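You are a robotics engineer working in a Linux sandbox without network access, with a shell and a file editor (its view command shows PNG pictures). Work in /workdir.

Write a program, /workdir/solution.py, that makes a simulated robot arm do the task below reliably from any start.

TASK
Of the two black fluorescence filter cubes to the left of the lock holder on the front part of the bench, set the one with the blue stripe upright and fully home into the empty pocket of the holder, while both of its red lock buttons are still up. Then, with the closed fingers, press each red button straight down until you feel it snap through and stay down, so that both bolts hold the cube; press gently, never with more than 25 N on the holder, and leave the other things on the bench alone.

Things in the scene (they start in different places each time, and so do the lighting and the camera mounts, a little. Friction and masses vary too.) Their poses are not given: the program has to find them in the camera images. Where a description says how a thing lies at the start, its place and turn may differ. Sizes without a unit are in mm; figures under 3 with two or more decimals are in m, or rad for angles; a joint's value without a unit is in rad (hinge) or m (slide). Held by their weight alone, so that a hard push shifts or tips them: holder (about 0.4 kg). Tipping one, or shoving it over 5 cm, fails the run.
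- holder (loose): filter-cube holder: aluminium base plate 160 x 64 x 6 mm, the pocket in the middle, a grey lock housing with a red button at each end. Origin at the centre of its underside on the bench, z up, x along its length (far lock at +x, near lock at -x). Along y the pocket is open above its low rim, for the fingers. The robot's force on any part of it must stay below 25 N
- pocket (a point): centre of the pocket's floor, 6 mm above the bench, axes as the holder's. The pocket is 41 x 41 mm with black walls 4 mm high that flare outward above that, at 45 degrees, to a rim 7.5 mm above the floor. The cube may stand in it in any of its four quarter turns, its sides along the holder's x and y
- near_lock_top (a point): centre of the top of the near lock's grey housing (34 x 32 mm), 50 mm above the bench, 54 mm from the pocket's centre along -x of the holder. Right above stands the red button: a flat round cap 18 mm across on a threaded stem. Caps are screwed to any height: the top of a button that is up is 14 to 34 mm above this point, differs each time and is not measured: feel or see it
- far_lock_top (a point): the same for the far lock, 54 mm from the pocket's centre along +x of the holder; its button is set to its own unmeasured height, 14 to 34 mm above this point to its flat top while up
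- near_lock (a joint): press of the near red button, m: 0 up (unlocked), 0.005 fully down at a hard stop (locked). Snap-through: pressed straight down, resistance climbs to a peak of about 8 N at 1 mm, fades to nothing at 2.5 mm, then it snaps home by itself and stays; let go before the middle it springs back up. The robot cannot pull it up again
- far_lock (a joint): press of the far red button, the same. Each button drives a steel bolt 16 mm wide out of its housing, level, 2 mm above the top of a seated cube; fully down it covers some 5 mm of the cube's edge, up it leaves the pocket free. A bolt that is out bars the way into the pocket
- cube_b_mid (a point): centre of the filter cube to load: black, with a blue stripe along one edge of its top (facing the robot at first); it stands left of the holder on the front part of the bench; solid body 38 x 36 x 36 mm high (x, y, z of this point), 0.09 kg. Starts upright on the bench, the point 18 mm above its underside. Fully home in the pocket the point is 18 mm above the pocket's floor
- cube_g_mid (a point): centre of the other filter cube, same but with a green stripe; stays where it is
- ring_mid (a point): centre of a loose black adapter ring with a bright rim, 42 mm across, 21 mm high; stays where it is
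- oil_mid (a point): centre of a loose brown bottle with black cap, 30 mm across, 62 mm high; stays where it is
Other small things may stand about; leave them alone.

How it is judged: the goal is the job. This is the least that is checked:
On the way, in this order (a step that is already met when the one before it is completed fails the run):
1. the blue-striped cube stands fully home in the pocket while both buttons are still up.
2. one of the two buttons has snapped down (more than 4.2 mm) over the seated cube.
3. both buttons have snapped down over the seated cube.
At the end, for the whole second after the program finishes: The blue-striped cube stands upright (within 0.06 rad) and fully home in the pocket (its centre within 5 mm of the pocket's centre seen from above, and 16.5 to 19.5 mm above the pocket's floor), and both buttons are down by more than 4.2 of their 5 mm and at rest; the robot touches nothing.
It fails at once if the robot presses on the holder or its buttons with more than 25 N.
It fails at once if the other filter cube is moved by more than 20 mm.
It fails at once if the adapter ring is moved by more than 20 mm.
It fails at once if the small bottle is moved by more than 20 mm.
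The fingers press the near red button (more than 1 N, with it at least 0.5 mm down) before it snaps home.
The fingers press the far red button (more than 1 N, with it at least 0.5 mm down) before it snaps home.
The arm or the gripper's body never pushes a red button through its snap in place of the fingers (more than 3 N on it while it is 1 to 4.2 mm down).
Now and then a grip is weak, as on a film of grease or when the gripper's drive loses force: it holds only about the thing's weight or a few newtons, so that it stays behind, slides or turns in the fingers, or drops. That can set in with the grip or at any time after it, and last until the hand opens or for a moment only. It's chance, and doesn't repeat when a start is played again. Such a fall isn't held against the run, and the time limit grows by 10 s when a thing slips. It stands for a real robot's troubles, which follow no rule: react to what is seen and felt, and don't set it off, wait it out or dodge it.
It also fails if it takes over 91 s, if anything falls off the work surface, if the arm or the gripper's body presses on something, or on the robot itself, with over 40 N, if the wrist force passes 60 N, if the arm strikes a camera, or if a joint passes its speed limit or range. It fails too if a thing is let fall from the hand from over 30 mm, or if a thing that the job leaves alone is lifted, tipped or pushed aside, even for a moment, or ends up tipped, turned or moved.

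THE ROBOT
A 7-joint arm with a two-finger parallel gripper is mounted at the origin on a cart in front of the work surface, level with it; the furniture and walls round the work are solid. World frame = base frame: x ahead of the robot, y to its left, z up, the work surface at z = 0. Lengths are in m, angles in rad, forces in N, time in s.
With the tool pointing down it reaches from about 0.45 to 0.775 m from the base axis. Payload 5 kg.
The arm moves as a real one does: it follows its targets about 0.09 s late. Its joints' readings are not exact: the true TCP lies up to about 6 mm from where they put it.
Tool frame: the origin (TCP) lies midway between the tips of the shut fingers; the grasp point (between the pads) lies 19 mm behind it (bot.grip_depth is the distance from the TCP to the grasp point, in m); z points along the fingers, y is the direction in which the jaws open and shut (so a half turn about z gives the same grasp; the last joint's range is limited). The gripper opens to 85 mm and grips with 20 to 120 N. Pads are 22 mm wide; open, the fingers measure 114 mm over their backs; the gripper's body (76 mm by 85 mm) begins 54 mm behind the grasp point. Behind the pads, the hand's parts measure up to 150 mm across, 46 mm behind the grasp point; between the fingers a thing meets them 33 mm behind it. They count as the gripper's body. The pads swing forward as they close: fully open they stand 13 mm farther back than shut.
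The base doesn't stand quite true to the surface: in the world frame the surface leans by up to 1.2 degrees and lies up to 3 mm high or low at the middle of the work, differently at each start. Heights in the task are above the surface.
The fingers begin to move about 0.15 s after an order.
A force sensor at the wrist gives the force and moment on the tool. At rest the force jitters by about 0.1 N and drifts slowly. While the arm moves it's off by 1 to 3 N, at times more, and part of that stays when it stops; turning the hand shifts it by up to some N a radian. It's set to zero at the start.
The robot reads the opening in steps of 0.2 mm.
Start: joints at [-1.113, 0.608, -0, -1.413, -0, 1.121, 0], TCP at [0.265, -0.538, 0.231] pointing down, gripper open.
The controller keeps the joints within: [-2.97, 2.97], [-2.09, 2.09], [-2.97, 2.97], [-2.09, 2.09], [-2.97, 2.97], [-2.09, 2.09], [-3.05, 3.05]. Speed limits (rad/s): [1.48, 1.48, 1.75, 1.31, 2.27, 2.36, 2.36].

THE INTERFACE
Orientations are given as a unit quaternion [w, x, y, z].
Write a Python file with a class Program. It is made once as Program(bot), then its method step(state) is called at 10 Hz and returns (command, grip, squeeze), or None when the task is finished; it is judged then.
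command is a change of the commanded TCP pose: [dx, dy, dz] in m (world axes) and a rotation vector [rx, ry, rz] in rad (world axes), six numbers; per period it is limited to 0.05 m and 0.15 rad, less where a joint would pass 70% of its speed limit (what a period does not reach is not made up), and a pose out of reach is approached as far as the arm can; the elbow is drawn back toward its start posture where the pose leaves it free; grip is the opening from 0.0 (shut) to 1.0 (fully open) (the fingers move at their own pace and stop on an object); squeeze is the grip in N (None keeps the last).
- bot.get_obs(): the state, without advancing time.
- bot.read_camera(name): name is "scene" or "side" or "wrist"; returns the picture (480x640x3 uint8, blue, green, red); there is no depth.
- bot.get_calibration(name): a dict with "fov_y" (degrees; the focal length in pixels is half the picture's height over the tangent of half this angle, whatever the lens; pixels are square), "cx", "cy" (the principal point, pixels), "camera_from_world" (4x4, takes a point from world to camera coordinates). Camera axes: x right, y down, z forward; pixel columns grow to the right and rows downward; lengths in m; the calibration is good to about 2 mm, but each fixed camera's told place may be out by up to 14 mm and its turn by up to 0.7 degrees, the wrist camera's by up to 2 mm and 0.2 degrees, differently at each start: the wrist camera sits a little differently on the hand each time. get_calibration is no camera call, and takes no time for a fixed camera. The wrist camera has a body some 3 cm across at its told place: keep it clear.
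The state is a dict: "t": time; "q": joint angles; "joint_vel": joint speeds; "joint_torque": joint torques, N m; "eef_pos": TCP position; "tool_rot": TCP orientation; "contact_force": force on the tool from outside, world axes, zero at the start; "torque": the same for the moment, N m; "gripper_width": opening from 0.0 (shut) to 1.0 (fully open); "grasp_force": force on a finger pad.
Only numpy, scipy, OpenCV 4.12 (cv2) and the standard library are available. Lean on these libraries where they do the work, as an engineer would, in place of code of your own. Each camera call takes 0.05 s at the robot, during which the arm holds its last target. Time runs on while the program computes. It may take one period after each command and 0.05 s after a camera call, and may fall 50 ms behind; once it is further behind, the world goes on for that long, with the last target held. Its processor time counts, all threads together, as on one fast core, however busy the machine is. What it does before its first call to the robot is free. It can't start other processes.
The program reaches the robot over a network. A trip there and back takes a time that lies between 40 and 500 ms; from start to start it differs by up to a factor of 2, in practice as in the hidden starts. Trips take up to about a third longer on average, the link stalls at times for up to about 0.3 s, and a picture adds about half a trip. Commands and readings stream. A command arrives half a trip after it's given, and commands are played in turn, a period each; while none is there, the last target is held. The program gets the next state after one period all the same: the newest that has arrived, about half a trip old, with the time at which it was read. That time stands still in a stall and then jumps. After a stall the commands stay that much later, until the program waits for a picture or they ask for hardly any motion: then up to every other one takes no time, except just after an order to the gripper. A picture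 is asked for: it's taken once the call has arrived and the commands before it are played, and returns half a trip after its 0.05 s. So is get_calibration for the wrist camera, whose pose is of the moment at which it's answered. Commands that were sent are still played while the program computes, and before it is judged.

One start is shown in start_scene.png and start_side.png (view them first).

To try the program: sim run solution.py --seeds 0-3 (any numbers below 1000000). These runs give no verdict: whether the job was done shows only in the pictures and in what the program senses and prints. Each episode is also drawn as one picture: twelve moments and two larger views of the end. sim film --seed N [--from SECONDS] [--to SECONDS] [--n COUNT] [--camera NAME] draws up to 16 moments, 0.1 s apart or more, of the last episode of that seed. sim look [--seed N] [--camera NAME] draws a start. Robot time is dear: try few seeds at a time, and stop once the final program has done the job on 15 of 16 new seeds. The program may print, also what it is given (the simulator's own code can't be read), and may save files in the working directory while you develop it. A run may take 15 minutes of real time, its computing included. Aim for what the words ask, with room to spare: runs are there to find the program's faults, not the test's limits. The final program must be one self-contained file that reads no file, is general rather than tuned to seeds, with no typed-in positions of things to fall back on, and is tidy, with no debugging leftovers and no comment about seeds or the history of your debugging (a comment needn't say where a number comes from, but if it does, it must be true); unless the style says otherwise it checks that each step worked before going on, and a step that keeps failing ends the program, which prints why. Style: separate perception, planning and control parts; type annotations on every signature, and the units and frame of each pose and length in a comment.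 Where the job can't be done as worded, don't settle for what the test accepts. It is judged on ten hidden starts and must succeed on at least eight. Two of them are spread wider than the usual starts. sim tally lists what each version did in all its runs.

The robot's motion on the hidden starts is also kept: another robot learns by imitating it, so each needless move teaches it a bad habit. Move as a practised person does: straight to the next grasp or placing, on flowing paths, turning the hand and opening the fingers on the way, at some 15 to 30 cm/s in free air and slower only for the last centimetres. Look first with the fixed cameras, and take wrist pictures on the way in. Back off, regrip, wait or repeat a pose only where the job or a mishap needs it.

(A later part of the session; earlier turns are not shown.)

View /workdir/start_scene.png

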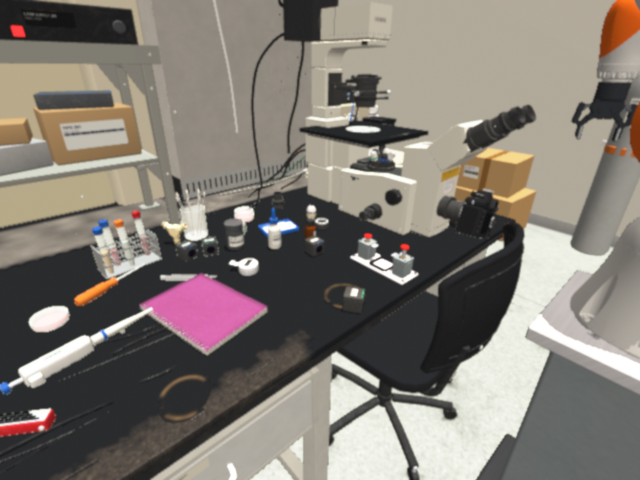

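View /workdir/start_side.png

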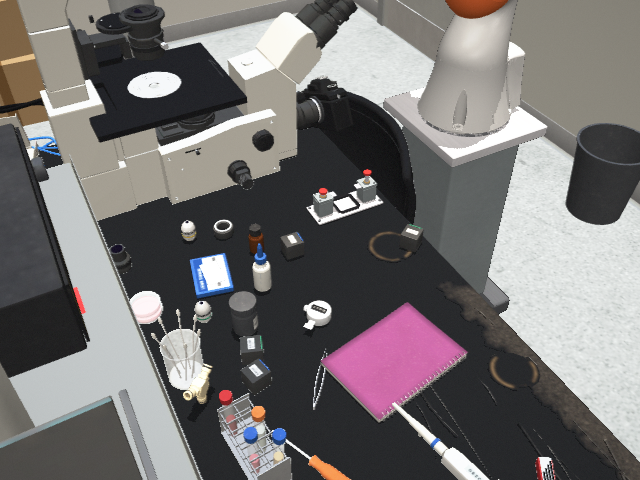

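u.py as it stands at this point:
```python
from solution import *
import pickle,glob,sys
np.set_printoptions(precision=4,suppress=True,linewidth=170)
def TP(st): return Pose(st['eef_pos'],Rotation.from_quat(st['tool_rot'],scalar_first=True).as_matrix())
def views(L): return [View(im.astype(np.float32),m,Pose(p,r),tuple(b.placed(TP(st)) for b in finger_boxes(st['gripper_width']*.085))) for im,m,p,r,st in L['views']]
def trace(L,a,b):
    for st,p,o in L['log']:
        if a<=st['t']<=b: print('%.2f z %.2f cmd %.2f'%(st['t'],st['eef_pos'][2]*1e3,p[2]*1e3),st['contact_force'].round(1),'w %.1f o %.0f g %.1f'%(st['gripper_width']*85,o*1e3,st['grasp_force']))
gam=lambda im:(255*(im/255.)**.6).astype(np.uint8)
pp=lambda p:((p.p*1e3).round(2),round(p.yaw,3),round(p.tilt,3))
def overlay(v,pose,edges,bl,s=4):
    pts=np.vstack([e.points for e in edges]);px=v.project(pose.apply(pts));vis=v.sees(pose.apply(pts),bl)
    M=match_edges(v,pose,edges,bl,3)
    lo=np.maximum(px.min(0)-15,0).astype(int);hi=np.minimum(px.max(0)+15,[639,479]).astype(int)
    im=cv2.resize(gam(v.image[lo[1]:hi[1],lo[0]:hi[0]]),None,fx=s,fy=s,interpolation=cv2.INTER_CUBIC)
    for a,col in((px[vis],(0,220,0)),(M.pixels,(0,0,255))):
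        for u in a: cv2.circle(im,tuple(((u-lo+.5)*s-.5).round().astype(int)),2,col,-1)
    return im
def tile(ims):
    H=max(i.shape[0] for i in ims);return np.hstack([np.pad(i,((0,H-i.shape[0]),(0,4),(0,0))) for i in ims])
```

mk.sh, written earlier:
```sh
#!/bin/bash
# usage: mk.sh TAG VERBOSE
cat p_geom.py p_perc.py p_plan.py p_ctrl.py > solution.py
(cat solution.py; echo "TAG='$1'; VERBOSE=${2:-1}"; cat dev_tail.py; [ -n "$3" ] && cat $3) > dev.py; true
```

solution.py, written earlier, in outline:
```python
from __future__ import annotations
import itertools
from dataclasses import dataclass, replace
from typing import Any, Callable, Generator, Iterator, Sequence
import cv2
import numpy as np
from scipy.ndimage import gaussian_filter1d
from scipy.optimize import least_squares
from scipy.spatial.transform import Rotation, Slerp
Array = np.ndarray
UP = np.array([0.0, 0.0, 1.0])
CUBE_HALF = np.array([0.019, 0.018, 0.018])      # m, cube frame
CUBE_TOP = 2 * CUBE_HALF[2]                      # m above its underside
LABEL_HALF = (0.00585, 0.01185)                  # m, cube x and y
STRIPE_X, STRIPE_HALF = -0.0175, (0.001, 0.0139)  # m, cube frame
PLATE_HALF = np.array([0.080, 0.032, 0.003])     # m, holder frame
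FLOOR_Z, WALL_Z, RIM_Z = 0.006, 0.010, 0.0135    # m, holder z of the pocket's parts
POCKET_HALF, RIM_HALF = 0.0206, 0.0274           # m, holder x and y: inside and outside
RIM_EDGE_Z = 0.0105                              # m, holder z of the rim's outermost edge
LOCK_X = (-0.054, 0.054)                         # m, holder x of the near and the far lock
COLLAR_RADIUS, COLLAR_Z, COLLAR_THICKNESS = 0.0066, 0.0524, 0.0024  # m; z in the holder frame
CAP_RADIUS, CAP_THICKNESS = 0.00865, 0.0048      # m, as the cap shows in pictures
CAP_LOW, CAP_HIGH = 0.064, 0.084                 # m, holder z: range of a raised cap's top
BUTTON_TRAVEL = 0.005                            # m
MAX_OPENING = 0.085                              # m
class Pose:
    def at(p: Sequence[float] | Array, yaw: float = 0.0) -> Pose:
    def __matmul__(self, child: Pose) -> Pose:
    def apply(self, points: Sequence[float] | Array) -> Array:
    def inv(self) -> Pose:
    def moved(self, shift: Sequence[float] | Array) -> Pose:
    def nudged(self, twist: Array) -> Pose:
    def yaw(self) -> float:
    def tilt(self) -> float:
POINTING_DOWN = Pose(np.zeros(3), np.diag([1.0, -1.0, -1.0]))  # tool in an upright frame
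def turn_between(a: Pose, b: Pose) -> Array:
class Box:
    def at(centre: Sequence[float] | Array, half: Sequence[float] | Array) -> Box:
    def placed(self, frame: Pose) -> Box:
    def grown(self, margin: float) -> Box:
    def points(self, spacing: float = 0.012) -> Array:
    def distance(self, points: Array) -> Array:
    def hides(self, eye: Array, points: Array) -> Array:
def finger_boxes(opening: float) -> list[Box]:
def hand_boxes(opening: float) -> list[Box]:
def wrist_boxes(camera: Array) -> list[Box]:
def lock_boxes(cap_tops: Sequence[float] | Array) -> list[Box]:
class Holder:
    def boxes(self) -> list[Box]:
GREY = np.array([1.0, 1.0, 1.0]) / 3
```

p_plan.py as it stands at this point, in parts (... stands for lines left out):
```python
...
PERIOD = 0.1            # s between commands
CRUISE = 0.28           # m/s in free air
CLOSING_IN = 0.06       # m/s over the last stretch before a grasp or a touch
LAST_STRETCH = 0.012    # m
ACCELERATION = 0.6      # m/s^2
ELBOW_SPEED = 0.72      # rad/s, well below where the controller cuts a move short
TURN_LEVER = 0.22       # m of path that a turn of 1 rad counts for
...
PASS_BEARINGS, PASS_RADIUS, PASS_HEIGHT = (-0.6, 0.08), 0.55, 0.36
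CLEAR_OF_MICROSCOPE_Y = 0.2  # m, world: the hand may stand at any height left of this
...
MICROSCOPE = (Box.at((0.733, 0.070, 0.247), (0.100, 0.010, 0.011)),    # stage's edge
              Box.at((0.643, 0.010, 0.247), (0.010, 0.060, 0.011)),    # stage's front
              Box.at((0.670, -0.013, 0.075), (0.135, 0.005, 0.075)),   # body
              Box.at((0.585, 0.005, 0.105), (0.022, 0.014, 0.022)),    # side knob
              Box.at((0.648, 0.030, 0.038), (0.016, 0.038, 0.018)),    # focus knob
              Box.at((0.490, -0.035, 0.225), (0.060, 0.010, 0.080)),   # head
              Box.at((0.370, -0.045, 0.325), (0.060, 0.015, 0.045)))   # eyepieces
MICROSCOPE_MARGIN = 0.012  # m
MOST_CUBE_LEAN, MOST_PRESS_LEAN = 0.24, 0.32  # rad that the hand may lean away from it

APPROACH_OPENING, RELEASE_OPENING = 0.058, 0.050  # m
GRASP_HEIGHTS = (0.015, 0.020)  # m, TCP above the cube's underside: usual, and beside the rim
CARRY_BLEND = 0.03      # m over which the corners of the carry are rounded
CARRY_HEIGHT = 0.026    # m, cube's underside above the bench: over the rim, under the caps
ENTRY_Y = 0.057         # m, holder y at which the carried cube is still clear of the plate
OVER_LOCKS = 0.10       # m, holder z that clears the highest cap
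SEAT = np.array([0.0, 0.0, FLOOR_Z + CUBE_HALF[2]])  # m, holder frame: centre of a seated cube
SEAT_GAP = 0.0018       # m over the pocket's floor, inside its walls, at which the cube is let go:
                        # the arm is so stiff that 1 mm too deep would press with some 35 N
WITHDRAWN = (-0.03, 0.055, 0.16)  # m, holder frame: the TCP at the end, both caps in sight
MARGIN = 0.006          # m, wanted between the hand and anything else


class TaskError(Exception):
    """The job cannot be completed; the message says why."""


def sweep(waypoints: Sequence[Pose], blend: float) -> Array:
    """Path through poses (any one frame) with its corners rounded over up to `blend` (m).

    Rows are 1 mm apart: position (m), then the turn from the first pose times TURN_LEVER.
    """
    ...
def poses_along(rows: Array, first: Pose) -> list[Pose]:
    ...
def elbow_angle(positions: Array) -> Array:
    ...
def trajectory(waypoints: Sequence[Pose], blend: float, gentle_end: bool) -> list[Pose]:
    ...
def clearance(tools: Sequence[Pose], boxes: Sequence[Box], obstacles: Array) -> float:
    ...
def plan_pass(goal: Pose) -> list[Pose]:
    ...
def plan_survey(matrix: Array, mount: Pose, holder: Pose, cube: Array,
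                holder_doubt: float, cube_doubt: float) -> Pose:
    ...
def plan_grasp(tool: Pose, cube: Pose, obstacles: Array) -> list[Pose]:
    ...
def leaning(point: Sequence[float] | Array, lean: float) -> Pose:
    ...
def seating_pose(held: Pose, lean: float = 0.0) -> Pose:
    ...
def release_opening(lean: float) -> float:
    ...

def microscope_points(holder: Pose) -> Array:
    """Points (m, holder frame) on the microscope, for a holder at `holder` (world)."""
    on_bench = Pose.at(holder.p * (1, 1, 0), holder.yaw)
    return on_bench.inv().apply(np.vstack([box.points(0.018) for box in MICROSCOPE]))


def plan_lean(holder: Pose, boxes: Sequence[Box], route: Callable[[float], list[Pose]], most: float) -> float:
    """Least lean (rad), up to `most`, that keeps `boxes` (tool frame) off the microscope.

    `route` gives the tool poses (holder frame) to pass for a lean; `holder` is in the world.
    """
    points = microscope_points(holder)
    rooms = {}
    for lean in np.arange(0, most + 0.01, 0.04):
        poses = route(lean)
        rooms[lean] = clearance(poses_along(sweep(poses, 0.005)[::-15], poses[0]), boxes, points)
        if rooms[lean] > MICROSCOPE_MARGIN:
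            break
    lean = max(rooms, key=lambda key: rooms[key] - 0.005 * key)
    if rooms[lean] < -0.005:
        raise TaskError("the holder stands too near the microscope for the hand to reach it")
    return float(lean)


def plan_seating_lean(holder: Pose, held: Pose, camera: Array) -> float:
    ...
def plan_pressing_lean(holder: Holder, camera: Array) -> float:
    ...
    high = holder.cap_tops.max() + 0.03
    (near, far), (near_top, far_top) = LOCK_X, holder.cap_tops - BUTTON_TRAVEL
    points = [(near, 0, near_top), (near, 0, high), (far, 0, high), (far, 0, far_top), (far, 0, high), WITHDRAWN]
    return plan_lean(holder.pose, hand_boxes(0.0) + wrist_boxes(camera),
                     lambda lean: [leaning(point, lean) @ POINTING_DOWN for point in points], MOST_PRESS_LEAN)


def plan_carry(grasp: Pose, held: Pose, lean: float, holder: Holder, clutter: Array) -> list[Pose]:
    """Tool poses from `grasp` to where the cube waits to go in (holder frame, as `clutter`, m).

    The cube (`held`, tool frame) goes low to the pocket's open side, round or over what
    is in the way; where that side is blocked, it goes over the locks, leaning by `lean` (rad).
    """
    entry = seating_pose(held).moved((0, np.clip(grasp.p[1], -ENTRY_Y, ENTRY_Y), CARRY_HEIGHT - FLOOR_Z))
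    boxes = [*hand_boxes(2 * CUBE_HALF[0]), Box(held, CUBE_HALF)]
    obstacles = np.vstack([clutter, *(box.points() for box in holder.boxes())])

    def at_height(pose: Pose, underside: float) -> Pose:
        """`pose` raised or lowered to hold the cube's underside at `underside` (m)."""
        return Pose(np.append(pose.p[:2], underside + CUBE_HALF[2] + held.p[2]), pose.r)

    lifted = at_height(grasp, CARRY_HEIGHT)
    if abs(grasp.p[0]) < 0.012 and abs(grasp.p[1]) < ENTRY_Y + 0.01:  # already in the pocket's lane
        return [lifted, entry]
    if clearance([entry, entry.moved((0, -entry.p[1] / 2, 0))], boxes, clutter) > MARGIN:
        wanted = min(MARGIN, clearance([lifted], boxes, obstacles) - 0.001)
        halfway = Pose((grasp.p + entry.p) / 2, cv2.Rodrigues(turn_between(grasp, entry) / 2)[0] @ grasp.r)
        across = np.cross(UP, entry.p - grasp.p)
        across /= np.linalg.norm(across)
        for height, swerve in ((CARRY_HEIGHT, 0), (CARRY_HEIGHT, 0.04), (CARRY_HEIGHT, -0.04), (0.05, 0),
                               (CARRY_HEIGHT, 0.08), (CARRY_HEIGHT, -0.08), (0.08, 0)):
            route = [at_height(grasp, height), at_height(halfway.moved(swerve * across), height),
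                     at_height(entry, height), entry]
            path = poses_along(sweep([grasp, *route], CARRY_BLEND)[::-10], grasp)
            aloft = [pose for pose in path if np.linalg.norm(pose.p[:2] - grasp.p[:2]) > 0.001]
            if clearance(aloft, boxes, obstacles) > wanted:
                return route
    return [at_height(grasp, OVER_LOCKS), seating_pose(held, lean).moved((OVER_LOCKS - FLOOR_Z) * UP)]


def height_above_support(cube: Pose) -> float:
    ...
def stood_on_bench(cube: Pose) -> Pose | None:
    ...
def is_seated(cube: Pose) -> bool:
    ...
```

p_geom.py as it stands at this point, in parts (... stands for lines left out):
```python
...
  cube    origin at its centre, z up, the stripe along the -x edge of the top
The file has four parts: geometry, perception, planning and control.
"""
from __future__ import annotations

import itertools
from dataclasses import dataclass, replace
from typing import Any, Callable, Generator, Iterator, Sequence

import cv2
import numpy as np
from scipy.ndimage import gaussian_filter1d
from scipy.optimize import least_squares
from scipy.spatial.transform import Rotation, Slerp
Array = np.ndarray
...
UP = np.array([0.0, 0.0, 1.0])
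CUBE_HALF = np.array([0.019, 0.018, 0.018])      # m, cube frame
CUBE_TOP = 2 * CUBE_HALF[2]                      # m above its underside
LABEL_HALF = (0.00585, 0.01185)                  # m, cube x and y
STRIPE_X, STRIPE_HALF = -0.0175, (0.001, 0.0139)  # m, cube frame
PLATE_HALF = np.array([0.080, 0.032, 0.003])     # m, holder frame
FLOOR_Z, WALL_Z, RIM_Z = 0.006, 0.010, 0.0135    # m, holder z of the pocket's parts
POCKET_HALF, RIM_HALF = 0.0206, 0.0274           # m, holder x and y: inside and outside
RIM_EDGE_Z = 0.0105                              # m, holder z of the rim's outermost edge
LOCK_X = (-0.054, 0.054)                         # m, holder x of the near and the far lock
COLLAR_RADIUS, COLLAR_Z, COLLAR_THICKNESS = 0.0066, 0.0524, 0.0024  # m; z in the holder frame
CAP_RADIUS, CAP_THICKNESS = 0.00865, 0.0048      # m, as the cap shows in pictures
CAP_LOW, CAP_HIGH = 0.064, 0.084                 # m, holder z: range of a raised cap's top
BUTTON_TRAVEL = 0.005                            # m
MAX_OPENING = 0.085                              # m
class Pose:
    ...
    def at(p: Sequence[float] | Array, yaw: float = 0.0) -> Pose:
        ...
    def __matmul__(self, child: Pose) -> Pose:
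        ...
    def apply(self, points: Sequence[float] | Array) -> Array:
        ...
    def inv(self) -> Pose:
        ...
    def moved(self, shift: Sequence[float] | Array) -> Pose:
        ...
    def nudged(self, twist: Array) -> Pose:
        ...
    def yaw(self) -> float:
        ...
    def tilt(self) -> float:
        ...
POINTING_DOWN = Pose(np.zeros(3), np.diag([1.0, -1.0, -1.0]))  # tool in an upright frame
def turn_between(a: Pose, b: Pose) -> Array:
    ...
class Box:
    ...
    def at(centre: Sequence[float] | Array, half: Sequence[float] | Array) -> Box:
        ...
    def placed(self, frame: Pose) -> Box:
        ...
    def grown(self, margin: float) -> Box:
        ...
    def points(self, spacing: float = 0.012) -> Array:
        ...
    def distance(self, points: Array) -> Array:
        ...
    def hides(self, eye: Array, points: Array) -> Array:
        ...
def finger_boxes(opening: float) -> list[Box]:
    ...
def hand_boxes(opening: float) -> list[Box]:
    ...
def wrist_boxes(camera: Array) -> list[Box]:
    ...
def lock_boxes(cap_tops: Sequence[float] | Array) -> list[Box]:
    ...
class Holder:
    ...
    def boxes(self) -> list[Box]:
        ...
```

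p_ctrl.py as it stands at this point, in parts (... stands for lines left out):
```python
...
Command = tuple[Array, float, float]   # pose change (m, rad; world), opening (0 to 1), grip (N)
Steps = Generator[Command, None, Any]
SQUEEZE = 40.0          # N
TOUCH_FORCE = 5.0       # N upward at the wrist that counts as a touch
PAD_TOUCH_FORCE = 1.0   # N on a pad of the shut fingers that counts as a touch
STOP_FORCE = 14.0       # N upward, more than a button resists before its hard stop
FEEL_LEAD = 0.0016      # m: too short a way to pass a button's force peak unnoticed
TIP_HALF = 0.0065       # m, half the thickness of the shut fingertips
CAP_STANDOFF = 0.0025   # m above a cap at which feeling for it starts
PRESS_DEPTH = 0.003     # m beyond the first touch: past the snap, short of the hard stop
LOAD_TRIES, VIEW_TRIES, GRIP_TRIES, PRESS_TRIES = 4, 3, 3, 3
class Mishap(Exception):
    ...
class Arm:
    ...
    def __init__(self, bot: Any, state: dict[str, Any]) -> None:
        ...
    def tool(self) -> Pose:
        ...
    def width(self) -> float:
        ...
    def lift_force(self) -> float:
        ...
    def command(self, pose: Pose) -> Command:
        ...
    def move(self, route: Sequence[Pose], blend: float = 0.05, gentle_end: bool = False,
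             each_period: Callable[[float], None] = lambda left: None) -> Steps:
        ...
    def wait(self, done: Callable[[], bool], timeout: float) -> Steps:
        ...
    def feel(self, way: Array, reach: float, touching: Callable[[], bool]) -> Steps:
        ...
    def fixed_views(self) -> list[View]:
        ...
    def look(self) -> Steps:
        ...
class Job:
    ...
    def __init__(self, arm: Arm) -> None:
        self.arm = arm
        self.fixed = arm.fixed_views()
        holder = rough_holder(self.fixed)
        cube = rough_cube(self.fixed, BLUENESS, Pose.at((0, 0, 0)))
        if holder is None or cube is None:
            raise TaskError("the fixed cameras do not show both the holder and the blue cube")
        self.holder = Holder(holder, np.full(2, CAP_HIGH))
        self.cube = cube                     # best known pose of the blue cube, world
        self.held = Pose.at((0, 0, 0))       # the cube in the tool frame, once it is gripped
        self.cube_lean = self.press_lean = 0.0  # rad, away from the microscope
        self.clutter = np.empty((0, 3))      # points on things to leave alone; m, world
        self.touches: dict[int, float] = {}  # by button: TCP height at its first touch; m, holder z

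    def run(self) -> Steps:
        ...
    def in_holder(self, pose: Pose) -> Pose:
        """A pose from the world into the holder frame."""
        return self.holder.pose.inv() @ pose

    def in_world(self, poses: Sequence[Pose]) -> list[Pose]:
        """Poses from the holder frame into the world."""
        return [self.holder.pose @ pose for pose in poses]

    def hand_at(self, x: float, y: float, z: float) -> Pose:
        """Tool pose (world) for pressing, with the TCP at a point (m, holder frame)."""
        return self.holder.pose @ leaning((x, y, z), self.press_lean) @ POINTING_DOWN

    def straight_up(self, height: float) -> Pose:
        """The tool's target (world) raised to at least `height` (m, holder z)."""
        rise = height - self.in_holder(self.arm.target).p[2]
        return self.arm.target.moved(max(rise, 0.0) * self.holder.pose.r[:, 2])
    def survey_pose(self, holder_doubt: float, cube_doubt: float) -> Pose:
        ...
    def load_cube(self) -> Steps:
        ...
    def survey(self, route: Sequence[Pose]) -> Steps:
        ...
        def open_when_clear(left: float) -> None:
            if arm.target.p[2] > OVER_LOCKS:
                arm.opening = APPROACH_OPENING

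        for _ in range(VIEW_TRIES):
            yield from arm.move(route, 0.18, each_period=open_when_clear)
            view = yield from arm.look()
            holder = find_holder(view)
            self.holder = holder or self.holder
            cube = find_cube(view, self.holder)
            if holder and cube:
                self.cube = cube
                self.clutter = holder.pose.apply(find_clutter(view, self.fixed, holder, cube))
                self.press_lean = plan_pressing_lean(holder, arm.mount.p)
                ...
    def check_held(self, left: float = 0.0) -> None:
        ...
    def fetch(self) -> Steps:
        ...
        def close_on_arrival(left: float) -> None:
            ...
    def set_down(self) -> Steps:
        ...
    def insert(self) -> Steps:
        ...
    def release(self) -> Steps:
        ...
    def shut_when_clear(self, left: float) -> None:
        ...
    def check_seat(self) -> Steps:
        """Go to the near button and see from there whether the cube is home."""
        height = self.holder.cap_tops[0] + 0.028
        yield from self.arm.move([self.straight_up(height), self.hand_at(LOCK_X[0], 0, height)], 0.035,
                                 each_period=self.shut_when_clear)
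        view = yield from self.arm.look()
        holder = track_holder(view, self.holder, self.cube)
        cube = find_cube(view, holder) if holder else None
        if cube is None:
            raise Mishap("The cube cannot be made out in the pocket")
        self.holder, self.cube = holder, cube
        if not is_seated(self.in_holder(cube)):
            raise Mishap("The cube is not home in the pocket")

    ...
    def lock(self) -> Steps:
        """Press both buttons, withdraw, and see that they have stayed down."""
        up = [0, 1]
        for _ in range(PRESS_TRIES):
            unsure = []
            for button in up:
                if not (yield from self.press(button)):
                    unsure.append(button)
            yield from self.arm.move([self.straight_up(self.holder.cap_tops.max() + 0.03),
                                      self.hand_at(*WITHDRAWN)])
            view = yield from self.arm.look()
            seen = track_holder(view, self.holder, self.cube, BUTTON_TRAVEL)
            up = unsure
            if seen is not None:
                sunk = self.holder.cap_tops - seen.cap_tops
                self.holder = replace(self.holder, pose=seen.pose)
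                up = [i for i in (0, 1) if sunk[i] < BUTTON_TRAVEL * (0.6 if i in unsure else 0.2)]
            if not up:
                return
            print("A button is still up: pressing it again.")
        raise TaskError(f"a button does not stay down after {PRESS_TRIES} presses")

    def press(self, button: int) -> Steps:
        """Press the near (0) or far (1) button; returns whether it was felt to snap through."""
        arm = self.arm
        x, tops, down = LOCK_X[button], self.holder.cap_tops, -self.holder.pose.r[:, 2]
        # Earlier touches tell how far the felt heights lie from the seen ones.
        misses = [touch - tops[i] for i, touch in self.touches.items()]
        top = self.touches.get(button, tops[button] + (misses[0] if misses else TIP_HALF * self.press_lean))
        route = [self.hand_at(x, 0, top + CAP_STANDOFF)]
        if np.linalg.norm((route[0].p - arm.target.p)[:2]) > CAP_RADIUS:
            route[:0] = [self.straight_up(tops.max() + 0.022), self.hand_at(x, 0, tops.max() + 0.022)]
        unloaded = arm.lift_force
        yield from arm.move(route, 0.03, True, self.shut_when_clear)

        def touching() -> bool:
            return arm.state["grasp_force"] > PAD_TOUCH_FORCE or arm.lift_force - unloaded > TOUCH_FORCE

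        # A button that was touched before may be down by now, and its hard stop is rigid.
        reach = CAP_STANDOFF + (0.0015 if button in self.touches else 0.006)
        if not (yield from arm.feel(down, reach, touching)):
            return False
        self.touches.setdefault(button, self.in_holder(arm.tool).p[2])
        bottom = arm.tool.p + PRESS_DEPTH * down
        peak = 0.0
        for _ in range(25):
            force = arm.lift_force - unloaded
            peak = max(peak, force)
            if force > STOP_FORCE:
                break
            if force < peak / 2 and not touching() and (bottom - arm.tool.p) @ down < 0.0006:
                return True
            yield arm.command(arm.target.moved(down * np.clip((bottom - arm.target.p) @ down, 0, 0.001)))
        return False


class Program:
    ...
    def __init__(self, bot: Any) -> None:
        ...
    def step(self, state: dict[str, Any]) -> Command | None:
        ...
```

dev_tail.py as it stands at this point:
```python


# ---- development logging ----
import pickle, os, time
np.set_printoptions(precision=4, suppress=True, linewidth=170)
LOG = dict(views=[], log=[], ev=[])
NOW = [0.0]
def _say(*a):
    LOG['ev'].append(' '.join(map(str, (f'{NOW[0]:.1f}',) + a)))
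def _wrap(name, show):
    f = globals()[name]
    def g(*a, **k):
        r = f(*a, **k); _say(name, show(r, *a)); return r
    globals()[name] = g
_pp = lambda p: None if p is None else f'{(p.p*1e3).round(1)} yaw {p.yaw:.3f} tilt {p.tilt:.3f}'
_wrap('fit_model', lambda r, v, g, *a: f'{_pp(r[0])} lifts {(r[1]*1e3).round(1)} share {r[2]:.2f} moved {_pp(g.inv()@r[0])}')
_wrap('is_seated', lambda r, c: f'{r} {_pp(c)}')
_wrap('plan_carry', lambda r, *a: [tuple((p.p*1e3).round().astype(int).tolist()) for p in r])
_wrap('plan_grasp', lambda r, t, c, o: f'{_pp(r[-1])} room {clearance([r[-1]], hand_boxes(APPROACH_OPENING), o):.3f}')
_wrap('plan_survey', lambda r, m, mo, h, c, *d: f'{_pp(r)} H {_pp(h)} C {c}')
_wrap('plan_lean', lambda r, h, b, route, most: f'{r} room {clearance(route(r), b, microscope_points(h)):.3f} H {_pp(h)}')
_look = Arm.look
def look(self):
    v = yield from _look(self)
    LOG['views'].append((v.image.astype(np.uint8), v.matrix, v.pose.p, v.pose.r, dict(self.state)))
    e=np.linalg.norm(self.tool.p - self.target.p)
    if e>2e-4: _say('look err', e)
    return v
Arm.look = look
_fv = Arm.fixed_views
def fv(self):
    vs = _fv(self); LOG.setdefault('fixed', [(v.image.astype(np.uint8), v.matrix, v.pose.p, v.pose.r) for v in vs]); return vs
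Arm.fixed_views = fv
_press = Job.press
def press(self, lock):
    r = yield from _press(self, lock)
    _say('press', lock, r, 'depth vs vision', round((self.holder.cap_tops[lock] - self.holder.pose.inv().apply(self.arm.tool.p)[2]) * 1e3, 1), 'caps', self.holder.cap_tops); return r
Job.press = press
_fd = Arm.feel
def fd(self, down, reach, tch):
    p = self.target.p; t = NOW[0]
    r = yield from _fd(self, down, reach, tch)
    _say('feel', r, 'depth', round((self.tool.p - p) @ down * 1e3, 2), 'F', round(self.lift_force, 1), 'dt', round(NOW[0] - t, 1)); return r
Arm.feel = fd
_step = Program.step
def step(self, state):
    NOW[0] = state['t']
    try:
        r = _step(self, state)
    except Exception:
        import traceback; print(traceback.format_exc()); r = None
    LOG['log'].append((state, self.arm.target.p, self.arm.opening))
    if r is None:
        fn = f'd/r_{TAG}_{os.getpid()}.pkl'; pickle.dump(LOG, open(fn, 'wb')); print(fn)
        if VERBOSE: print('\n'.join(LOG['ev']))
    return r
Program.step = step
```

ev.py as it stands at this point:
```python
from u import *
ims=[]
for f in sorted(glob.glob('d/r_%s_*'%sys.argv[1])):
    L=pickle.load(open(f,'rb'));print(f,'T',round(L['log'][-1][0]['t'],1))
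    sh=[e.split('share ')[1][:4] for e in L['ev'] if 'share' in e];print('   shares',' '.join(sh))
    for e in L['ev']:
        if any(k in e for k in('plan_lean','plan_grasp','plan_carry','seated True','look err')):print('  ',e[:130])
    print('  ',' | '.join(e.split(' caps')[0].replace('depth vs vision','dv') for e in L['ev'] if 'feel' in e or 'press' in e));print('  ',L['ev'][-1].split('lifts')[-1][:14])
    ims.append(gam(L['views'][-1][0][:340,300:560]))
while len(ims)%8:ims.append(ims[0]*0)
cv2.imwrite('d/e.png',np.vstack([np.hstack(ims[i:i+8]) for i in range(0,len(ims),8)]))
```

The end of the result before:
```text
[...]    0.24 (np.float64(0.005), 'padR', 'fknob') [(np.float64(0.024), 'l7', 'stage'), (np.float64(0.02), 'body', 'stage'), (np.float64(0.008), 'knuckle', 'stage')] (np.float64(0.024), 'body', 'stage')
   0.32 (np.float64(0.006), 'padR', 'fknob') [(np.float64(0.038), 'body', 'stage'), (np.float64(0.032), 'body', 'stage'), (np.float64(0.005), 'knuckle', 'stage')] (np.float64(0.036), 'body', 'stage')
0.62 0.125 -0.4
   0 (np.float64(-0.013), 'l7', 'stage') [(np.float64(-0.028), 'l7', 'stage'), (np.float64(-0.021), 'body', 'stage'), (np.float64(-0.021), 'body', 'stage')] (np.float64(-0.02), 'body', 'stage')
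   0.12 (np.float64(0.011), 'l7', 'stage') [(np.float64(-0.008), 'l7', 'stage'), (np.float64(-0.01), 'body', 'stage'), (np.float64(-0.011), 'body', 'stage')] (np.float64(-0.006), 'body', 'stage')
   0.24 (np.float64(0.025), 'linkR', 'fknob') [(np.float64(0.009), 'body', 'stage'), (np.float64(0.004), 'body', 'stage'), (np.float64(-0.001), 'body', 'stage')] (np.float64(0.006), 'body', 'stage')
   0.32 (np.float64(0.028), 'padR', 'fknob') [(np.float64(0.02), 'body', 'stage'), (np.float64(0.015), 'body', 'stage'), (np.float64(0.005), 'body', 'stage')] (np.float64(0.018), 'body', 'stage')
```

```bash
cd /workdir; python3 - <<'E'
s=open('p_plan.py').read()
s=s.replace('''MOST_CUBE_LEAN, MOST_PRESS_LEAN = 0.24, 0.32  # rad that the hand may lean away from it
''','''LEANS = np.arange(0, 0.25, 0.04)  # rad that the hand may lean away from it with the cube
''')
s=s.replace('WITHDRAWN = (','''HOP = 0.015             # m over the higher cap at which the fingers pass between the buttons
CHECK_HEIGHT = 0.028    # m over the near cap from which the camera sees past the fingers
WITHDRAWN = (''')
a=s.index('def plan_lean');b=s.index('def plan_carry')
s=s[:a]+'''def least_awkward(options: Sequence[Option], route: Callable[[Option], list[Pose]], boxes: Sequence[Box],
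                  holder: Pose) -> Option:
    """The first option that keeps `boxes` (tool frame) well off the microscope, else the roomiest.

    `route` gives the tool poses (holder frame) to pass for an option; `holder` is in the world.
    """
    points = microscope_points(holder)
    points = points[np.linalg.norm(points[:, :2], axis=1) < 0.22]
    rooms = []
    for option in options:
        poses = route(option)
        rooms.append(clearance(poses_along(sweep(poses, 0.005)[::-15], poses[0]), boxes, points))
        if rooms[-1] > MICROSCOPE_MARGIN:
            return option
    if max(rooms) < -0.008:
        raise TaskError("the holder stands too near the microscope for the hand to reach it")
    return options[int(np.argmax(np.array(rooms) > max(rooms) - 0.002))]


def plan_seating_lean(holder: Pose, held: Pose, camera: Array) -> float:
    """Lean (rad) for seating a cube at `held` (tool frame) in a holder at `holder` (world).

    `camera` is the wrist camera's place (m, tool frame).
    """

    def route(lean: float) -> list[Pose]:
        return [seating_pose(held, lean).moved(rise * UP) for rise in (OVER_LOCKS - FLOOR_Z, SEAT_GAP)]

    return least_awkward(LEANS, route, hand_boxes(RELEASE_OPENING) + wrist_boxes(camera), holder)


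def plan_press_hands(holder: Holder, camera: Array) -> tuple[Pose, Pose]:
    """Tool attitudes (holder frame) for the near and the far button; `camera` in m, tool frame.

    The hand points straight down unless it has to lean or turn away from the microscope.
    """
    boxes = hand_boxes(0.0) + wrist_boxes(camera)
    (near_x, far_x), (near_top, far_top) = LOCK_X, holder.cap_tops
    hop = holder.cap_tops.max() + HOP

    def near_route(hand: Pose) -> list[Pose]:
        return [hand.moved(point) for point in (
            WITHDRAWN, (near_x, 0, near_top + CHECK_HEIGHT), (near_x, 0, near_top - BUTTON_TRAVEL))]

    def far_route(hand: Pose) -> list[Pose]:
        return [near.moved((near_x, 0, hop)), hand.moved((far_x, 0, hop)),
                hand.moved((far_x, 0, far_top - BUTTON_TRAVEL)), hand.moved((far_x, 0, hop)),
                near.moved(WITHDRAWN)]

    near = least_awkward([leaning((0, 0, 0), lean) @ POINTING_DOWN for lean in LEANS],
                         near_route, boxes, holder.pose)
    attitudes = sorted(itertools.product((0.08, 0.16, 0.24, 0.32), (0.0, 0.7), (0.0, 0.6, 1.2)),
                       key=lambda attitude: attitude[0] + 0.2 * attitude[2])
    options = [near]
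    for lean, backward, turn in attitudes:
        toward = Pose.at((0, 0, 0), backward - holder.pose.yaw)
        options.append(toward @ leaning((0, 0, 0), lean) @ toward.inv() @ Pose.at((0, 0, 0), turn) @ POINTING_DOWN)
    return near, least_awkward(options, far_route, boxes, holder.pose)


'''+s[b:]
s=s.replace('''

class TaskError''','''
Option = TypeVar("Option")


class TaskError''')
open('p_plan.py','w').write(s)
s=open('p_geom.py').read();s=s.replace('Iterator, Sequence','Iterator, Sequence, TypeVar');open('p_geom.py','w').write(s)

s=open('p_ctrl.py').read()
s=s.replace('''        self.cube_lean = self.press_lean = 0.0  # rad, away from the microscope
''','''        self.cube_lean = 0.0                 # rad, away from the microscope while seating
        self.hands = (POINTING_DOWN, POINTING_DOWN)  # tool attitude by button, holder frame
''')
s=s.replace('''    def hand_at(self, x: float, y: float, z: float) -> Pose:
        """Tool pose (world) for pressing, with the TCP at a point (m, holder frame)."""
        return self.holder.pose @ leaning((x, y, z), self.press_lean) @ POINTING_DOWN''','''    def over_button(self, button: int, z: float) -> Pose:
        """Tool pose (world) over the near (0) or far (1) button at height `z` (m, holder frame)."""
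        return self.holder.pose @ self.hands[button].moved((LOCK_X[button], 0, z))''')
s=s.replace('self.press_lean = plan_pressing_lean(holder','self.hands = plan_press_hands(holder')
s=s.replace('self.holder.cap_tops[0] + 0.028','self.holder.cap_tops[0] + CHECK_HEIGHT').replace('self.hand_at(LOCK_X[0], 0, height)','self.over_button(0, height)')
s=s.replace('''[self.straight_up(self.holder.cap_tops.max() + 0.03),
                                      self.hand_at(*WITHDRAWN)])''','''[self.straight_up(self.holder.cap_tops.max() + HOP),
                                      self.holder.pose @ self.hands[0].moved(WITHDRAWN)], 0.03)''')
a=s.index('        x, tops, down =');b=s.index('        unloaded = arm.lift_force\n        yield from arm.move(route, 0.03')
s=s[:a]+'''        down = -self.holder.pose.r[:, 2]
        # TCP heights for a touch: as seen, with a leaning tip's low edge, then as felt before.
        tops = self.holder.cap_tops + [TIP_HALF * (hand @ POINTING_DOWN).tilt for hand in self.hands]
        misses = [touch - tops[i] for i, touch in self.touches.items()]
        top = self.touches.get(button, tops[button] + (misses[0] if misses else 0.0))
        route = [self.over_button(button, top + CAP_STANDOFF)]
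        if np.linalg.norm((route[0].p - arm.target.p)[:2]) > CAP_RADIUS:
            hop = self.holder.cap_tops.max() + HOP
            route[:0] = [self.straight_up(hop), self.over_button(button, hop)]
'''+s[b:]
open('p_ctrl.py','w').write(s)
s=open('dev_tail.py').read()
a=s.index("_wrap('plan_lean'");b=s.index('_look =')
s=s[:a]+"_wrap('least_awkward', lambda r, o, route, b, h: f'{r if isinstance(r,float) else _pp(r)} room {clearance(route(r), b, microscope_points(h)):.3f} H {_pp(h)}')\n"+s[b:];open('dev_tail.py','w').write(s)
E
sed -i "s/'plan_lean',/'least_awk',/" ev.py; ./mk.sh f 0; python3 - <<'E'
from u import *
import solution as S,time
cam=np.array([.08,-.023,-.143]);held=(Pose.at((0,0,-.003))@POINTING_DOWN).inv()
f=S.least_awkward
def g(o,route,b,h):
    r=f(o,route,b,h);p=route(r);print('   ',r if isinstance(r,float) else (round(r.yaw,2),round(np.pi-r.tilt,2)),'room %.3f'%clearance(poses_along(sweep(p,.005)[::5],p[0]),b,microscope_points(h)),end='');return r
S.least_awkward=g
for x,y,yaw in[(.55,.25,0),(.6,.3,0),(.512,.07,.17),(.49,.07,-.3),(.46,.07,0),(.55,.09,-.3),(.596,.104,.05),(.61,.104,0),(.658,.129,.14),(.648,.14,-.16),(.65,.105,.1),(.62,.125,-.4),(.68,.13,-.3)]:
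    H=Holder(Pose.at((x,y,0),yaw),np.array([.084,.084]));t=time.time();print(x,y,yaw,end='')
    try: plan_seating_lean(H.pose,held,cam);plan_press_hands(H,cam);print('  %.2f'%(time.time()-t))
    except TaskError as e:print(e)
E
```

```text
0.55 0.25 0    0.0 room 0.030    (0.0, 0.0) room 0.030    (0.0, 0.0) room 0.030  0.05
0.6 0.3 0    0.0 room 0.030    (0.0, 0.0) room 0.030    (0.0, 0.0) room 0.030  0.05
0.512 0.07 0.17    0.04 room 0.013    (0.0, 0.0) room 0.016    (-0.0, 0.08) room 0.018  0.14
0.49 0.07 -0.3    0.0 room 0.018    (0.0, 0.0) room 0.030    (1.2, 0.08) room 0.013  0.34
0.46 0.07 0    0.0 room 0.018    (0.0, 0.0) room 0.021    (0.0, 0.0) room 0.014  0.09
0.55 0.09 -0.3    0.2 room 0.015    (0.0, 0.0) room 0.030    (1.19, 0.32) room 0.012  0.64
0.596 0.104 0.05    0.24 room 0.014    (0.0, 0.0) room 0.022    (0.02, 0.32) room 0.004  0.54
0.61 0.104 0    0.2 room 0.006    (0.0, 0.0) room 0.023    (0.0, 0.32) room -0.002  0.56
0.658 0.129 0.14    0.12 room 0.009    (0.0, 0.24) room 0.013    (0.0, 0.24) room 0.024  0.12
0.648 0.14 -0.16    0.08 room 0.012    (0.0, 0.0) room 0.022    (0.0, 0.08) room 0.014  0.09
0.65 0.105 0.1    0.2 room 0.003    (0.0, 0.24) room 0.008    (-0.01, 0.32) room 0.011  0.62
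0.62 0.125 -0.4    0.2 room 0.012    (0.0, 0.0) room 0.030    (0.02, 0.32) room 0.009  0.56
0.68 0.13 -0.3    0.12 room 0.009    (0.0, 0.0) room 0.014    (0.01, 0.24) room 0.011  0.18
```

```bash
cd /workdir; sed -i 's/WITHDRAWN = (-0.03, 0.055, 0.16)/WITHDRAWN = (-0.035, 0.07, 0.15)/' p_plan.py; ./mk.sh f 0; sim run dev.py --seeds 148,101,162,102 | grep -v drawn; python3 ev.py f
```

View /workdir/d/e.png

```text
seed 148: ran (20.57 s, 0.23 s of it while the program computed)
  peaks (forces smoothed over 0.04 s; joint_speed as a share of its limit): {'wrist_N': 8.88, 'joint_speed': 0.41}
  printed:
    Done: the cube is home and both buttons are down.
    d/r_f_3337.pkl
seed 101: ran (20.7 s, 0.08 s of it while the program computed)
  peaks (forces smoothed over 0.04 s; joint_speed as a share of its limit): {'wrist_N': 7.93, 'joint_speed': 0.5}
  printed:
    Done: the cube is home and both buttons are down.
    d/r_f_3339.pkl
seed 162: ran (19.82 s, 0.16 s of it while the program computed)
  peaks (forces smoothed over 0.04 s; joint_speed as a share of its limit): {'wrist_N': 9.97, 'joint_speed': 0.37}
  printed:
    Done: the cube is home and both buttons are down.
    d/r_f_3336.pkl
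seed 102: ran (19.69 s, 0.14 s of it while the program computed)
  peaks (forces smoothed over 0.04 s; joint_speed as a share of its limit): {'wrist_N': 8.05, 'joint_speed': 0.54}
  printed:
    Done: the cube is home and both buttons are down.
    d/r_f_3340.pkl
4 run
d/r_f_3336.pkl T 18.2
   shares 0.90 0.83 0.25 0.80 0.71 0.83 0.83 0.85 0.87
   4.6 least_awkward [0. 0. 0.] yaw 0.000 tilt 3.142 room 0.017 H [600.1 110.1   2.3] yaw 0.213 tilt 0.008
   4.6 least_awkward [0. 0. 0.] yaw 0.594 tilt 2.822 room 0.017 H [600.1 110.1   2.3] yaw 0.213 tilt 0.008
   4.6 plan_grasp [-140.2  270.    14.5] yaw -0.268 tilt 3.141 room 0.030
   6.9 least_awkward 0.16 room 0.008 H [600.1 110.1   2.3] yaw 0.213 tilt 0.008
   6.9 plan_carry [(-140, 270, 41), (-70, 163, 41), (0, 57, 41), (0, 57, 41)]
   12.0 is_seated True [-0.2 -0.1 23.8] yaw 0.002 tilt 0.002
   13.5 feel True depth 2.3 F 6.3 dt 0.8 | 13.9 press 0 True dv 2.6 | 16.3 feel True depth 2.98 F 2.3 dt 0.9 | 16.7 press 1 True dv 1.0
    [-4.5 -4.9] s
d/r_f_3337.pkl T 18.8
   shares 0.84 0.87 0.84 0.71 0.81 0.78 0.78 0.87
   4.7 least_awkward [0. 0. 0.] yaw 0.000 tilt 3.142 room 0.022 H [611.7 111.7   2.5] yaw 0.111 tilt 0.024
   4.7 least_awkward [0. 0. 0.] yaw 0.599 tilt 2.822 room 0.014 H [611.7 111.7   2.5] yaw 0.111 tilt 0.024
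   4.7 plan_grasp [-107.9  221.6   15. ] yaw -0.619 tilt 3.141 room 0.030
   7.0 least_awkward 0.16 room 0.007 H [611.7 111.7   2.5] yaw 0.111 tilt 0.024
   7.0 plan_carry [(-108, 222, 41), (-54, 139, 41), (0, 57, 41), (0, 57, 41)]
   12.0 is_seated True [-0.7  0.  24.3] yaw -0.044 tilt 0.002
   14.0 feel True depth 3.12 F 4.3 dt 1.1 | 14.4 press 0 True dv 3.2 | 16.9 feel True depth 2.74 F 2.8 dt 1.0 | 17.3 press 1 True dv 1.3
    [-4.7 -4.9] s
d/r_f_3339.pkl T 19.0
   shares 0.77 0.80 0.81 0.77 0.85 0.83 0.81 0.79
   4.8 least_awkward [0. 0. 0.] yaw 0.000 tilt 3.022 room 0.013 H [652.5 121.    6.3] yaw 0.060 tilt 0.022
   4.8 least_awkward [0. 0. 0.] yaw 0.000 tilt 3.022 room 0.013 H [652.5 121.    6.3] yaw 0.060 tilt 0.022
   4.8 plan_grasp [-109.5  247.7   14. ] yaw 0.203 tilt 3.141 room 0.030
   7.0 least_awkward 0.12 room 0.009 H [652.5 121.    6.3] yaw 0.060 tilt 0.022
   7.0 plan_carry [(-110, 248, 115), (0, 2, 117)]
   12.6 is_seated True [-0.   1.6 24. ] yaw 0.000 tilt 0.001
   14.7 feel True depth 3.46 F 4.1 dt 1.3 | 15.1 press 0 True dv 2.7 | 17.2 feel True depth 1.42 F 4.5 dt 0.8 | 17.7 press 1 True dv 2.1
    [-4.8 -4.7] s
d/r_f_3340.pkl T 17.9
   shares 0.83 0.89 0.85 0.74 0.81 0.83 0.83 0.77
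   4.7 least_awkward [0. 0. 0.] yaw 0.000 tilt 3.142 room 0.030 H [486.5  87.7  -1.1] yaw -0.146 tilt 0.017
   4.7 least_awkward [0. 0. 0.] yaw 0.002 tilt 2.982 room 0.012 H [486.5  87.7  -1.1] yaw -0.146 tilt 0.017
   4.7 plan_grasp [ 73.9 216.2  14.9] yaw 0.108 tilt 3.141 room 0.030
   6.8 least_awkward 0.0 room 0.030 H [486.5  87.7  -1.1] yaw -0.146 tilt 0.017
   6.8 plan_carry [(74, 216, 41), (37, 137, 41), (0, 57, 41), (0, 57, 41)]
   11.6 is_seated True [-0.3 -0.  23.5] yaw 0.019 tilt 0.000
   13.3 feel True depth 1.45 F 5.5 dt 0.8 | 13.8 press 0 True dv 1.8 | 16.1 feel True depth 2.54 F 4.0 dt 1.1 | 16.6 press 1 True dv 0.8
    [-5. -5.] sha
```

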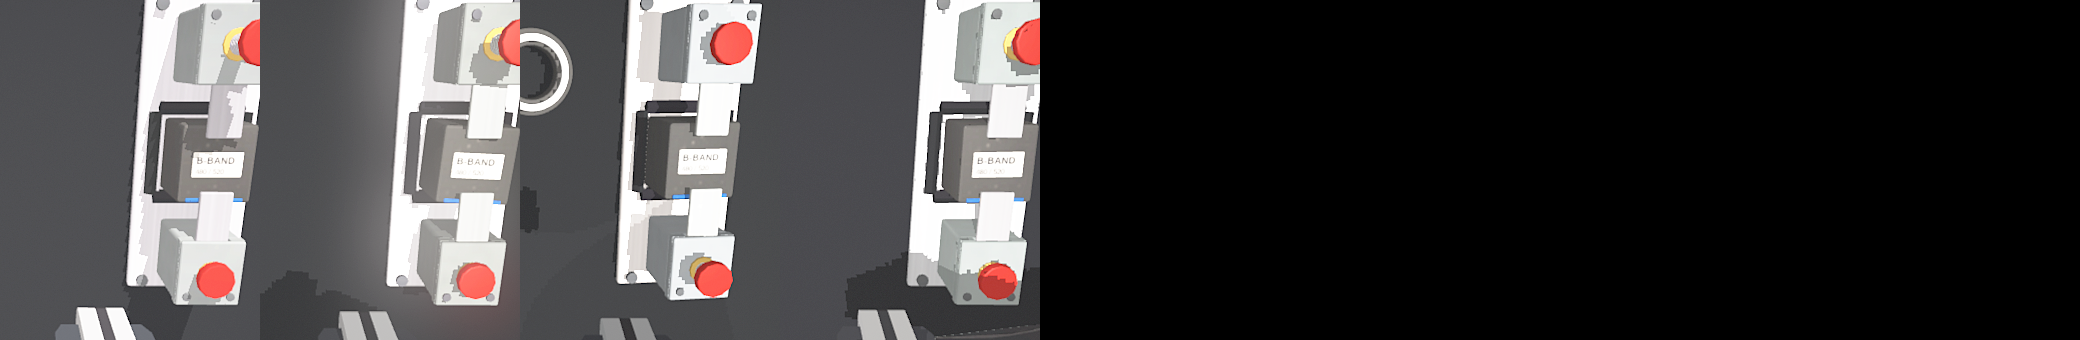

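```bash
cd /workdir; cat > fault.py <<'E'

_cmd = Arm.command; _init = Job.__init__; F = dict(n=0, job=None)
def init(self, arm): _init(self, arm); F['job'] = self
Job.__init__ = init
def cmd(self, pose):
    c, g, s = _cmd(self, pose); j = F['job']; p = j.in_holder(pose).p
    if F['n'] == 0 and g == 0 and 0.03 < self.width < 0.04 and TRIG(p): F['n'] = 1; _say('DROP', p)
    if 0 < F['n'] < 4: F['n'] += 1; g = max(g, 0.0415 / 0.085)
    return c, g, s
Arm.command = cmd
E
mkf(){ (cat fault.py; echo "$2") > f_$1.py; ./mk.sh $1 1 f_$1.py; cp dev.py dev_$1.py; }
mkf A 'TRIG=lambda p: p[1]<0.2'
mkf B 'TRIG=lambda p: p[1]<0.05'
mkf D 'TRIG=lambda p: p[2]>0.1 and p[1]<0.09'
mkf C 'TRIG=lambda p: False
_mv=Arm.move
def mv(self,route,blend=.05,gentle_end=False,each_period=lambda l:None):
    if each_period.__name__=="close_on_arrival" and not F.get("s"):
        F["s"]=1; yield from _mv(self,[r.moved(.009*UP) for r in route],blend,gentle_end,each_period); self.target=route[-1]; F["fix"]=1; _cm0=None
    else: yield from _mv(self,route,blend,gentle_end,each_period)
Arm.move=mv
_w=Arm.wait
def w(self,done,t):
    yield from _w(self,done,t)
    if F.get("fix"): F["fix"]=0; self.target=self.target.moved(.009*UP)
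Arm.wait=w'
(sim run dev_A.py --seeds 8 > oA.txt &  sim run dev_B.py --seeds 13 > oB.txt & sim run dev_C.py --seeds 15 > oC.txt & sim run dev_D.py --seeds 7 > oD.txt; wait); cat oA.txt oB.txt oC.txt oD.txt | grep -v -e least_awk -e plan_survey | cut -c1-170
```

```text
seed 8: ran (25.87 s, 0.19 s of it while the program computed)
  peaks (forces smoothed over 0.04 s; joint_speed as a share of its limit): {'wrist_N': 8.57, 'joint_speed': 0.56}
  printed:
    The cube is not in the fingers: looking again.
    Done: the cube is home and both buttons are down.
    d/r_A_3479.pkl
    4.9 fit_model [560.2 130.3   5.2] yaw 0.195 tilt 0.006 lifts [-8.2 -3.9] share 0.84 moved [-1.1 -0.9  5.2] yaw 0.017 tilt 0.006
    4.9 fit_model [451.  382.9  24.3] yaw -0.144 tilt 0.006 lifts [] share 0.76 moved [-0.2 -1.1 -0.5] yaw -0.059 tilt 0.001
    4.9 is_seated False [-58.3 269.1  17.5] yaw -0.338 tilt 0.001
    4.9 plan_grasp [-58.3 269.1  14.5] yaw -0.338 tilt 3.141 room 0.030
    7.0 plan_carry [(-58, 269, 41), (-29, 163, 41), (0, 57, 41), (0, 57, 41)]
    8.0 DROP [-0.0383  0.1962  0.041 ]
    10.8 fit_model [559.9 130.5   4.7] yaw 0.195 tilt 0.006 lifts [-7.9 -3.4] share 0.85 moved [-1.1 -1.   4.7] yaw 0.017 tilt 0.006
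    10.8 fit_model [503.9 276.9  23.7] yaw -0.024 tilt 0.005 lifts [] share 0.82 moved [ 0.1 -0.2  0.1] yaw -0.010 tilt 0.001
    10.8 is_seated False [-26.6 154.6  18.1] yaw -0.220 tilt 0.001
    10.8 plan_grasp [-26.6 154.6  15.1] yaw -0.220 tilt 3.141 room 0.029
    12.7 plan_carry [(-27, 155, 41), (-13, 106, 41), (0, 57, 41), (0, 57, 41)]
    14.4 fit_model [549.6 187.1  48.7] yaw 0.191 tilt 0.013 lifts [] share 0.87 moved [ 0.7  0.7 -0.3] yaw -0.004 tilt 0.007
    14.4 fit_model [561.1 131.8   5.4] yaw 0.195 tilt 0.006 lifts [ 0. -0.] share 0.73 moved [1.3 1.  0.7] yaw 0.000 tilt 0.000
    17.2 fit_model [560.9 131.3   5.3] yaw 0.194 tilt 0.006 lifts [-0.  0.] share 0.75 moved [-0.2 -0.5 -0.1] yaw -0.002 tilt 0.000
    17.2 fit_model [560.6 131.1  29.2] yaw 0.195 tilt 0.006 lifts [] share 0.79 moved [ 0.6  1.3 -0.1] yaw 0.071 tilt 0.000
    17.2 fit_model [560.6 131.1  29.2] yaw 0.196 tilt 0.005 lifts [] share 0.78 moved [ 0.1  0.7 -4.1] yaw 0.072 tilt 0.001
    17.2 is_seated True [-0.5 -0.  23.9] yaw 0.001 tilt 0.000
    19.5 feel True depth 3.64 F 4.9 dt 1.4
    20.0 press 0 True depth vs vision 4.1 caps [0.0661 0.0706]
    22.3 feel True depth 2.49 F 5.1 dt 1.1
    22.8 press 1 True depth vs vision 3.5 caps [0.0661 0.0706]
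    24.1 fit_model [560.2 131.    4.6] yaw 0.195 tilt 0.006 lifts [-5.  -5.2] share 0.83 moved [-0.7 -0.1 -0.7] yaw 0.001 tilt 0.000
seed 8 drawn, picture: /workdir/pics/film_34_8.png
1 run
seed 13: stopped at 9.84 s: the force at the wrist passed 60 N (9.84 s, 0.06 s of it while the program computed)
  peaks (forces smoothed over 0.04 s; joint_speed as a share of its limit): {'wrist_N': 66.37, 'joint_speed': 0.37}
seed 13 drawn, picture: /workdir/pics/film_35_13.png
1 run
seed 15: ran (21.12 s, 0.13 s of it while the program computed)
  peaks (forces smoothed over 0.04 s; joint_speed as a share of its limit): {'wrist_N': 10.59, 'joint_speed': 0.46}
  printed:
    The cube has slipped in the fingers: setting it down for a new grip.
    Done: the cube is home and both buttons are down.
    d/r_C_3484.pkl
    4.7 fit_model [504.  153.1   0.3] yaw -0.325 tilt 0.020 lifts [ 7.9 -1.7] share 0.85 moved [1.1 2.1 0.3] yaw -0.024 tilt 0.020
    4.7 fit_model [484.8 283.2  19.8] yaw -0.066 tilt 0.021 lifts [] share 0.84 moved [-0.1 -0.2 -0.9] yaw -0.020 tilt 0.001
    4.7 is_seated False [-59.8 117.5  17.1] yaw 0.259 tilt 0.001
    4.7 plan_grasp [-59.8 117.5  14.1] yaw 0.259 tilt 3.141 room 0.029
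    6.4 plan_carry [(-60, 117, 41), (-30, 87, 41), (0, 57, 41), (0, 57, 41)]
    8.0 fit_model [528.6 205.7  53.5] yaw -0.334 tilt 0.072 lifts [] share 0.18 moved [6.5 1.8 8.1] yaw -0.008 tilt 0.060
    8.0 fit_model [523.8 207.8  37.6] yaw -0.334 tilt 0.029 lifts [] share 0.80 moved [0.2 1.2 0.2] yaw 0.061 tilt 0.010
    8.0 fit_model [505.1 153.2   0. ] yaw -0.332 tilt 0.020 lifts [0. 0.] share 0.54 moved [ 1.   0.4 -0.3] yaw -0.007 tilt 0.000
    9.1 plan_grasp [-0.1 58.5 20. ] yaw -0.002 tilt 3.142 room 0.007
    9.4 plan_carry [(0, 58, 46), (0, 57, 46)]
    10.4 fit_model [523.5 208.1  45.9] yaw -0.323 tilt 0.027 lifts [] share 0.80 moved [-0.5  1.9  0.7] yaw 0.009 tilt 0.009
    10.4 fit_model [505.  153.2  -0.1] yaw -0.333 tilt 0.019 lifts [ 0. -0.] share 0.57 moved [-0.1 -0.  -0.1] yaw -0.000 tilt 0.001
    13.3 fit_model [504.7 153.1   0.1] yaw -0.326 tilt 0.019 lifts [-0.  0.] share 0.79 moved [-0.2 -0.1  0.1] yaw 0.007 tilt 0.000
    13.3 fit_model [503.7 152.3  24.2] yaw -0.320 tilt 0.021 lifts [] share 0.74 moved [0.5 1.5 0.2] yaw 0.076 tilt 0.001
    13.3 fit_model [503.7 152.3  24.1] yaw -0.321 tilt 0.026 lifts [] share 0.74 moved [ 0.   1.  -3.9] yaw 0.074 tilt 0.006
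    13.3 is_seated True [-0.8 -0.7 24.2] yaw 0.006 tilt 0.001
    15.5 feel True depth 4.32 F 3.7 dt 1.3
    15.9 press 0 True depth vs vision 4.4 caps [0.0819 0.0723]
    17.8 feel True depth 1.4 F 5.4 dt 0.7
    18.2 press 1 True depth vs vision 3.4 caps [0.0819 0.0723]
    19.5 fit_model [504.1 153.2  -0. ] yaw -0.325 tilt 0.019 lifts [-5.1 -4.7] share 0.80 moved [-0.6 -0.2 -0.1] yaw 0.001 tilt 0.000
seed 15 drawn, picture: /workdir/pics/film_36_15.png
1 run
seed 7: ran (16.09 s, 0.07 s of it while the program computed)
  peaks (forces smoothed over 0.04 s; joint_speed as a share of its limit): {'wrist_N': 7.09, 'joint_speed': 0.55}
  printed:
    The cube is not in the fingers: looking again.
    Stopped: the wrist camera does not show the blue cube upright.
    d/r_D_3488.pkl
    5.0 fit_model [503.6 282.6   5.9] yaw -0.197 tilt 0.021 lifts [-7.   2.8] share 0.85 moved [0.  1.8 5.9] yaw 0.032 tilt 0.021
    5.0 fit_model [612.5 362.5  25.2] yaw 0.357 tilt 0.019 lifts [] share 0.82 moved [-0.3 -1.3 -1.3] yaw -0.074 tilt 0.003
    5.0 is_seated False [ 91.3 100.1  16.6] yaw 0.554 tilt 0.003
    5.0 plan_grasp [ 91.3 100.1  13.6] yaw 0.554 tilt 3.139 room 0.027
    7.1 plan_carry [(91, 100, 115), (0, 0, 115)]
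    8.3 DROP [0.0773 0.0848 0.115 ]
    10.9 fit_model [503.4 282.5   5.9] yaw -0.198 tilt 0.019 lifts [-7.9  0.4] share 0.86 moved [-0.2  1.2  5.9] yaw -0.002 tilt 0.019
    10.9 fit_model [651.7 342.4  26.6] yaw -1.524 tilt 0.019 lifts [] share 0.00 moved [0. 0. 0.] yaw -0.000 tilt 0.000
    13.0 fit_model [503.  282.3   6.2] yaw -0.197 tilt 0.019 lifts [-6.8  2.2] share 0.89 moved [0.3 1.9 6.2] yaw 0.033 tilt 0.019
    13.0 fit_model [640.9 371.5  27. ] yaw 2.177 tilt 0.019 lifts [] share 0.00 moved [0. 0. 0.] yaw -0.000 tilt 0.000
    14.1 fit_model [503.  282.3   6. ] yaw -0.197 tilt 0.018 lifts [-6.6  2.3] share 0.88 moved [0.2 1.8 6. ] yaw 0.032 tilt 0.018
    14.1 fit_model [642.1 371.5  26.6] yaw 2.107 tilt 0.018 lifts [] share 0.00 moved [0. 0. 0.] yaw -0.000 tilt 0.000
seed 7 drawn, picture: /workdir/pics/film_37_7.png
1 run
```

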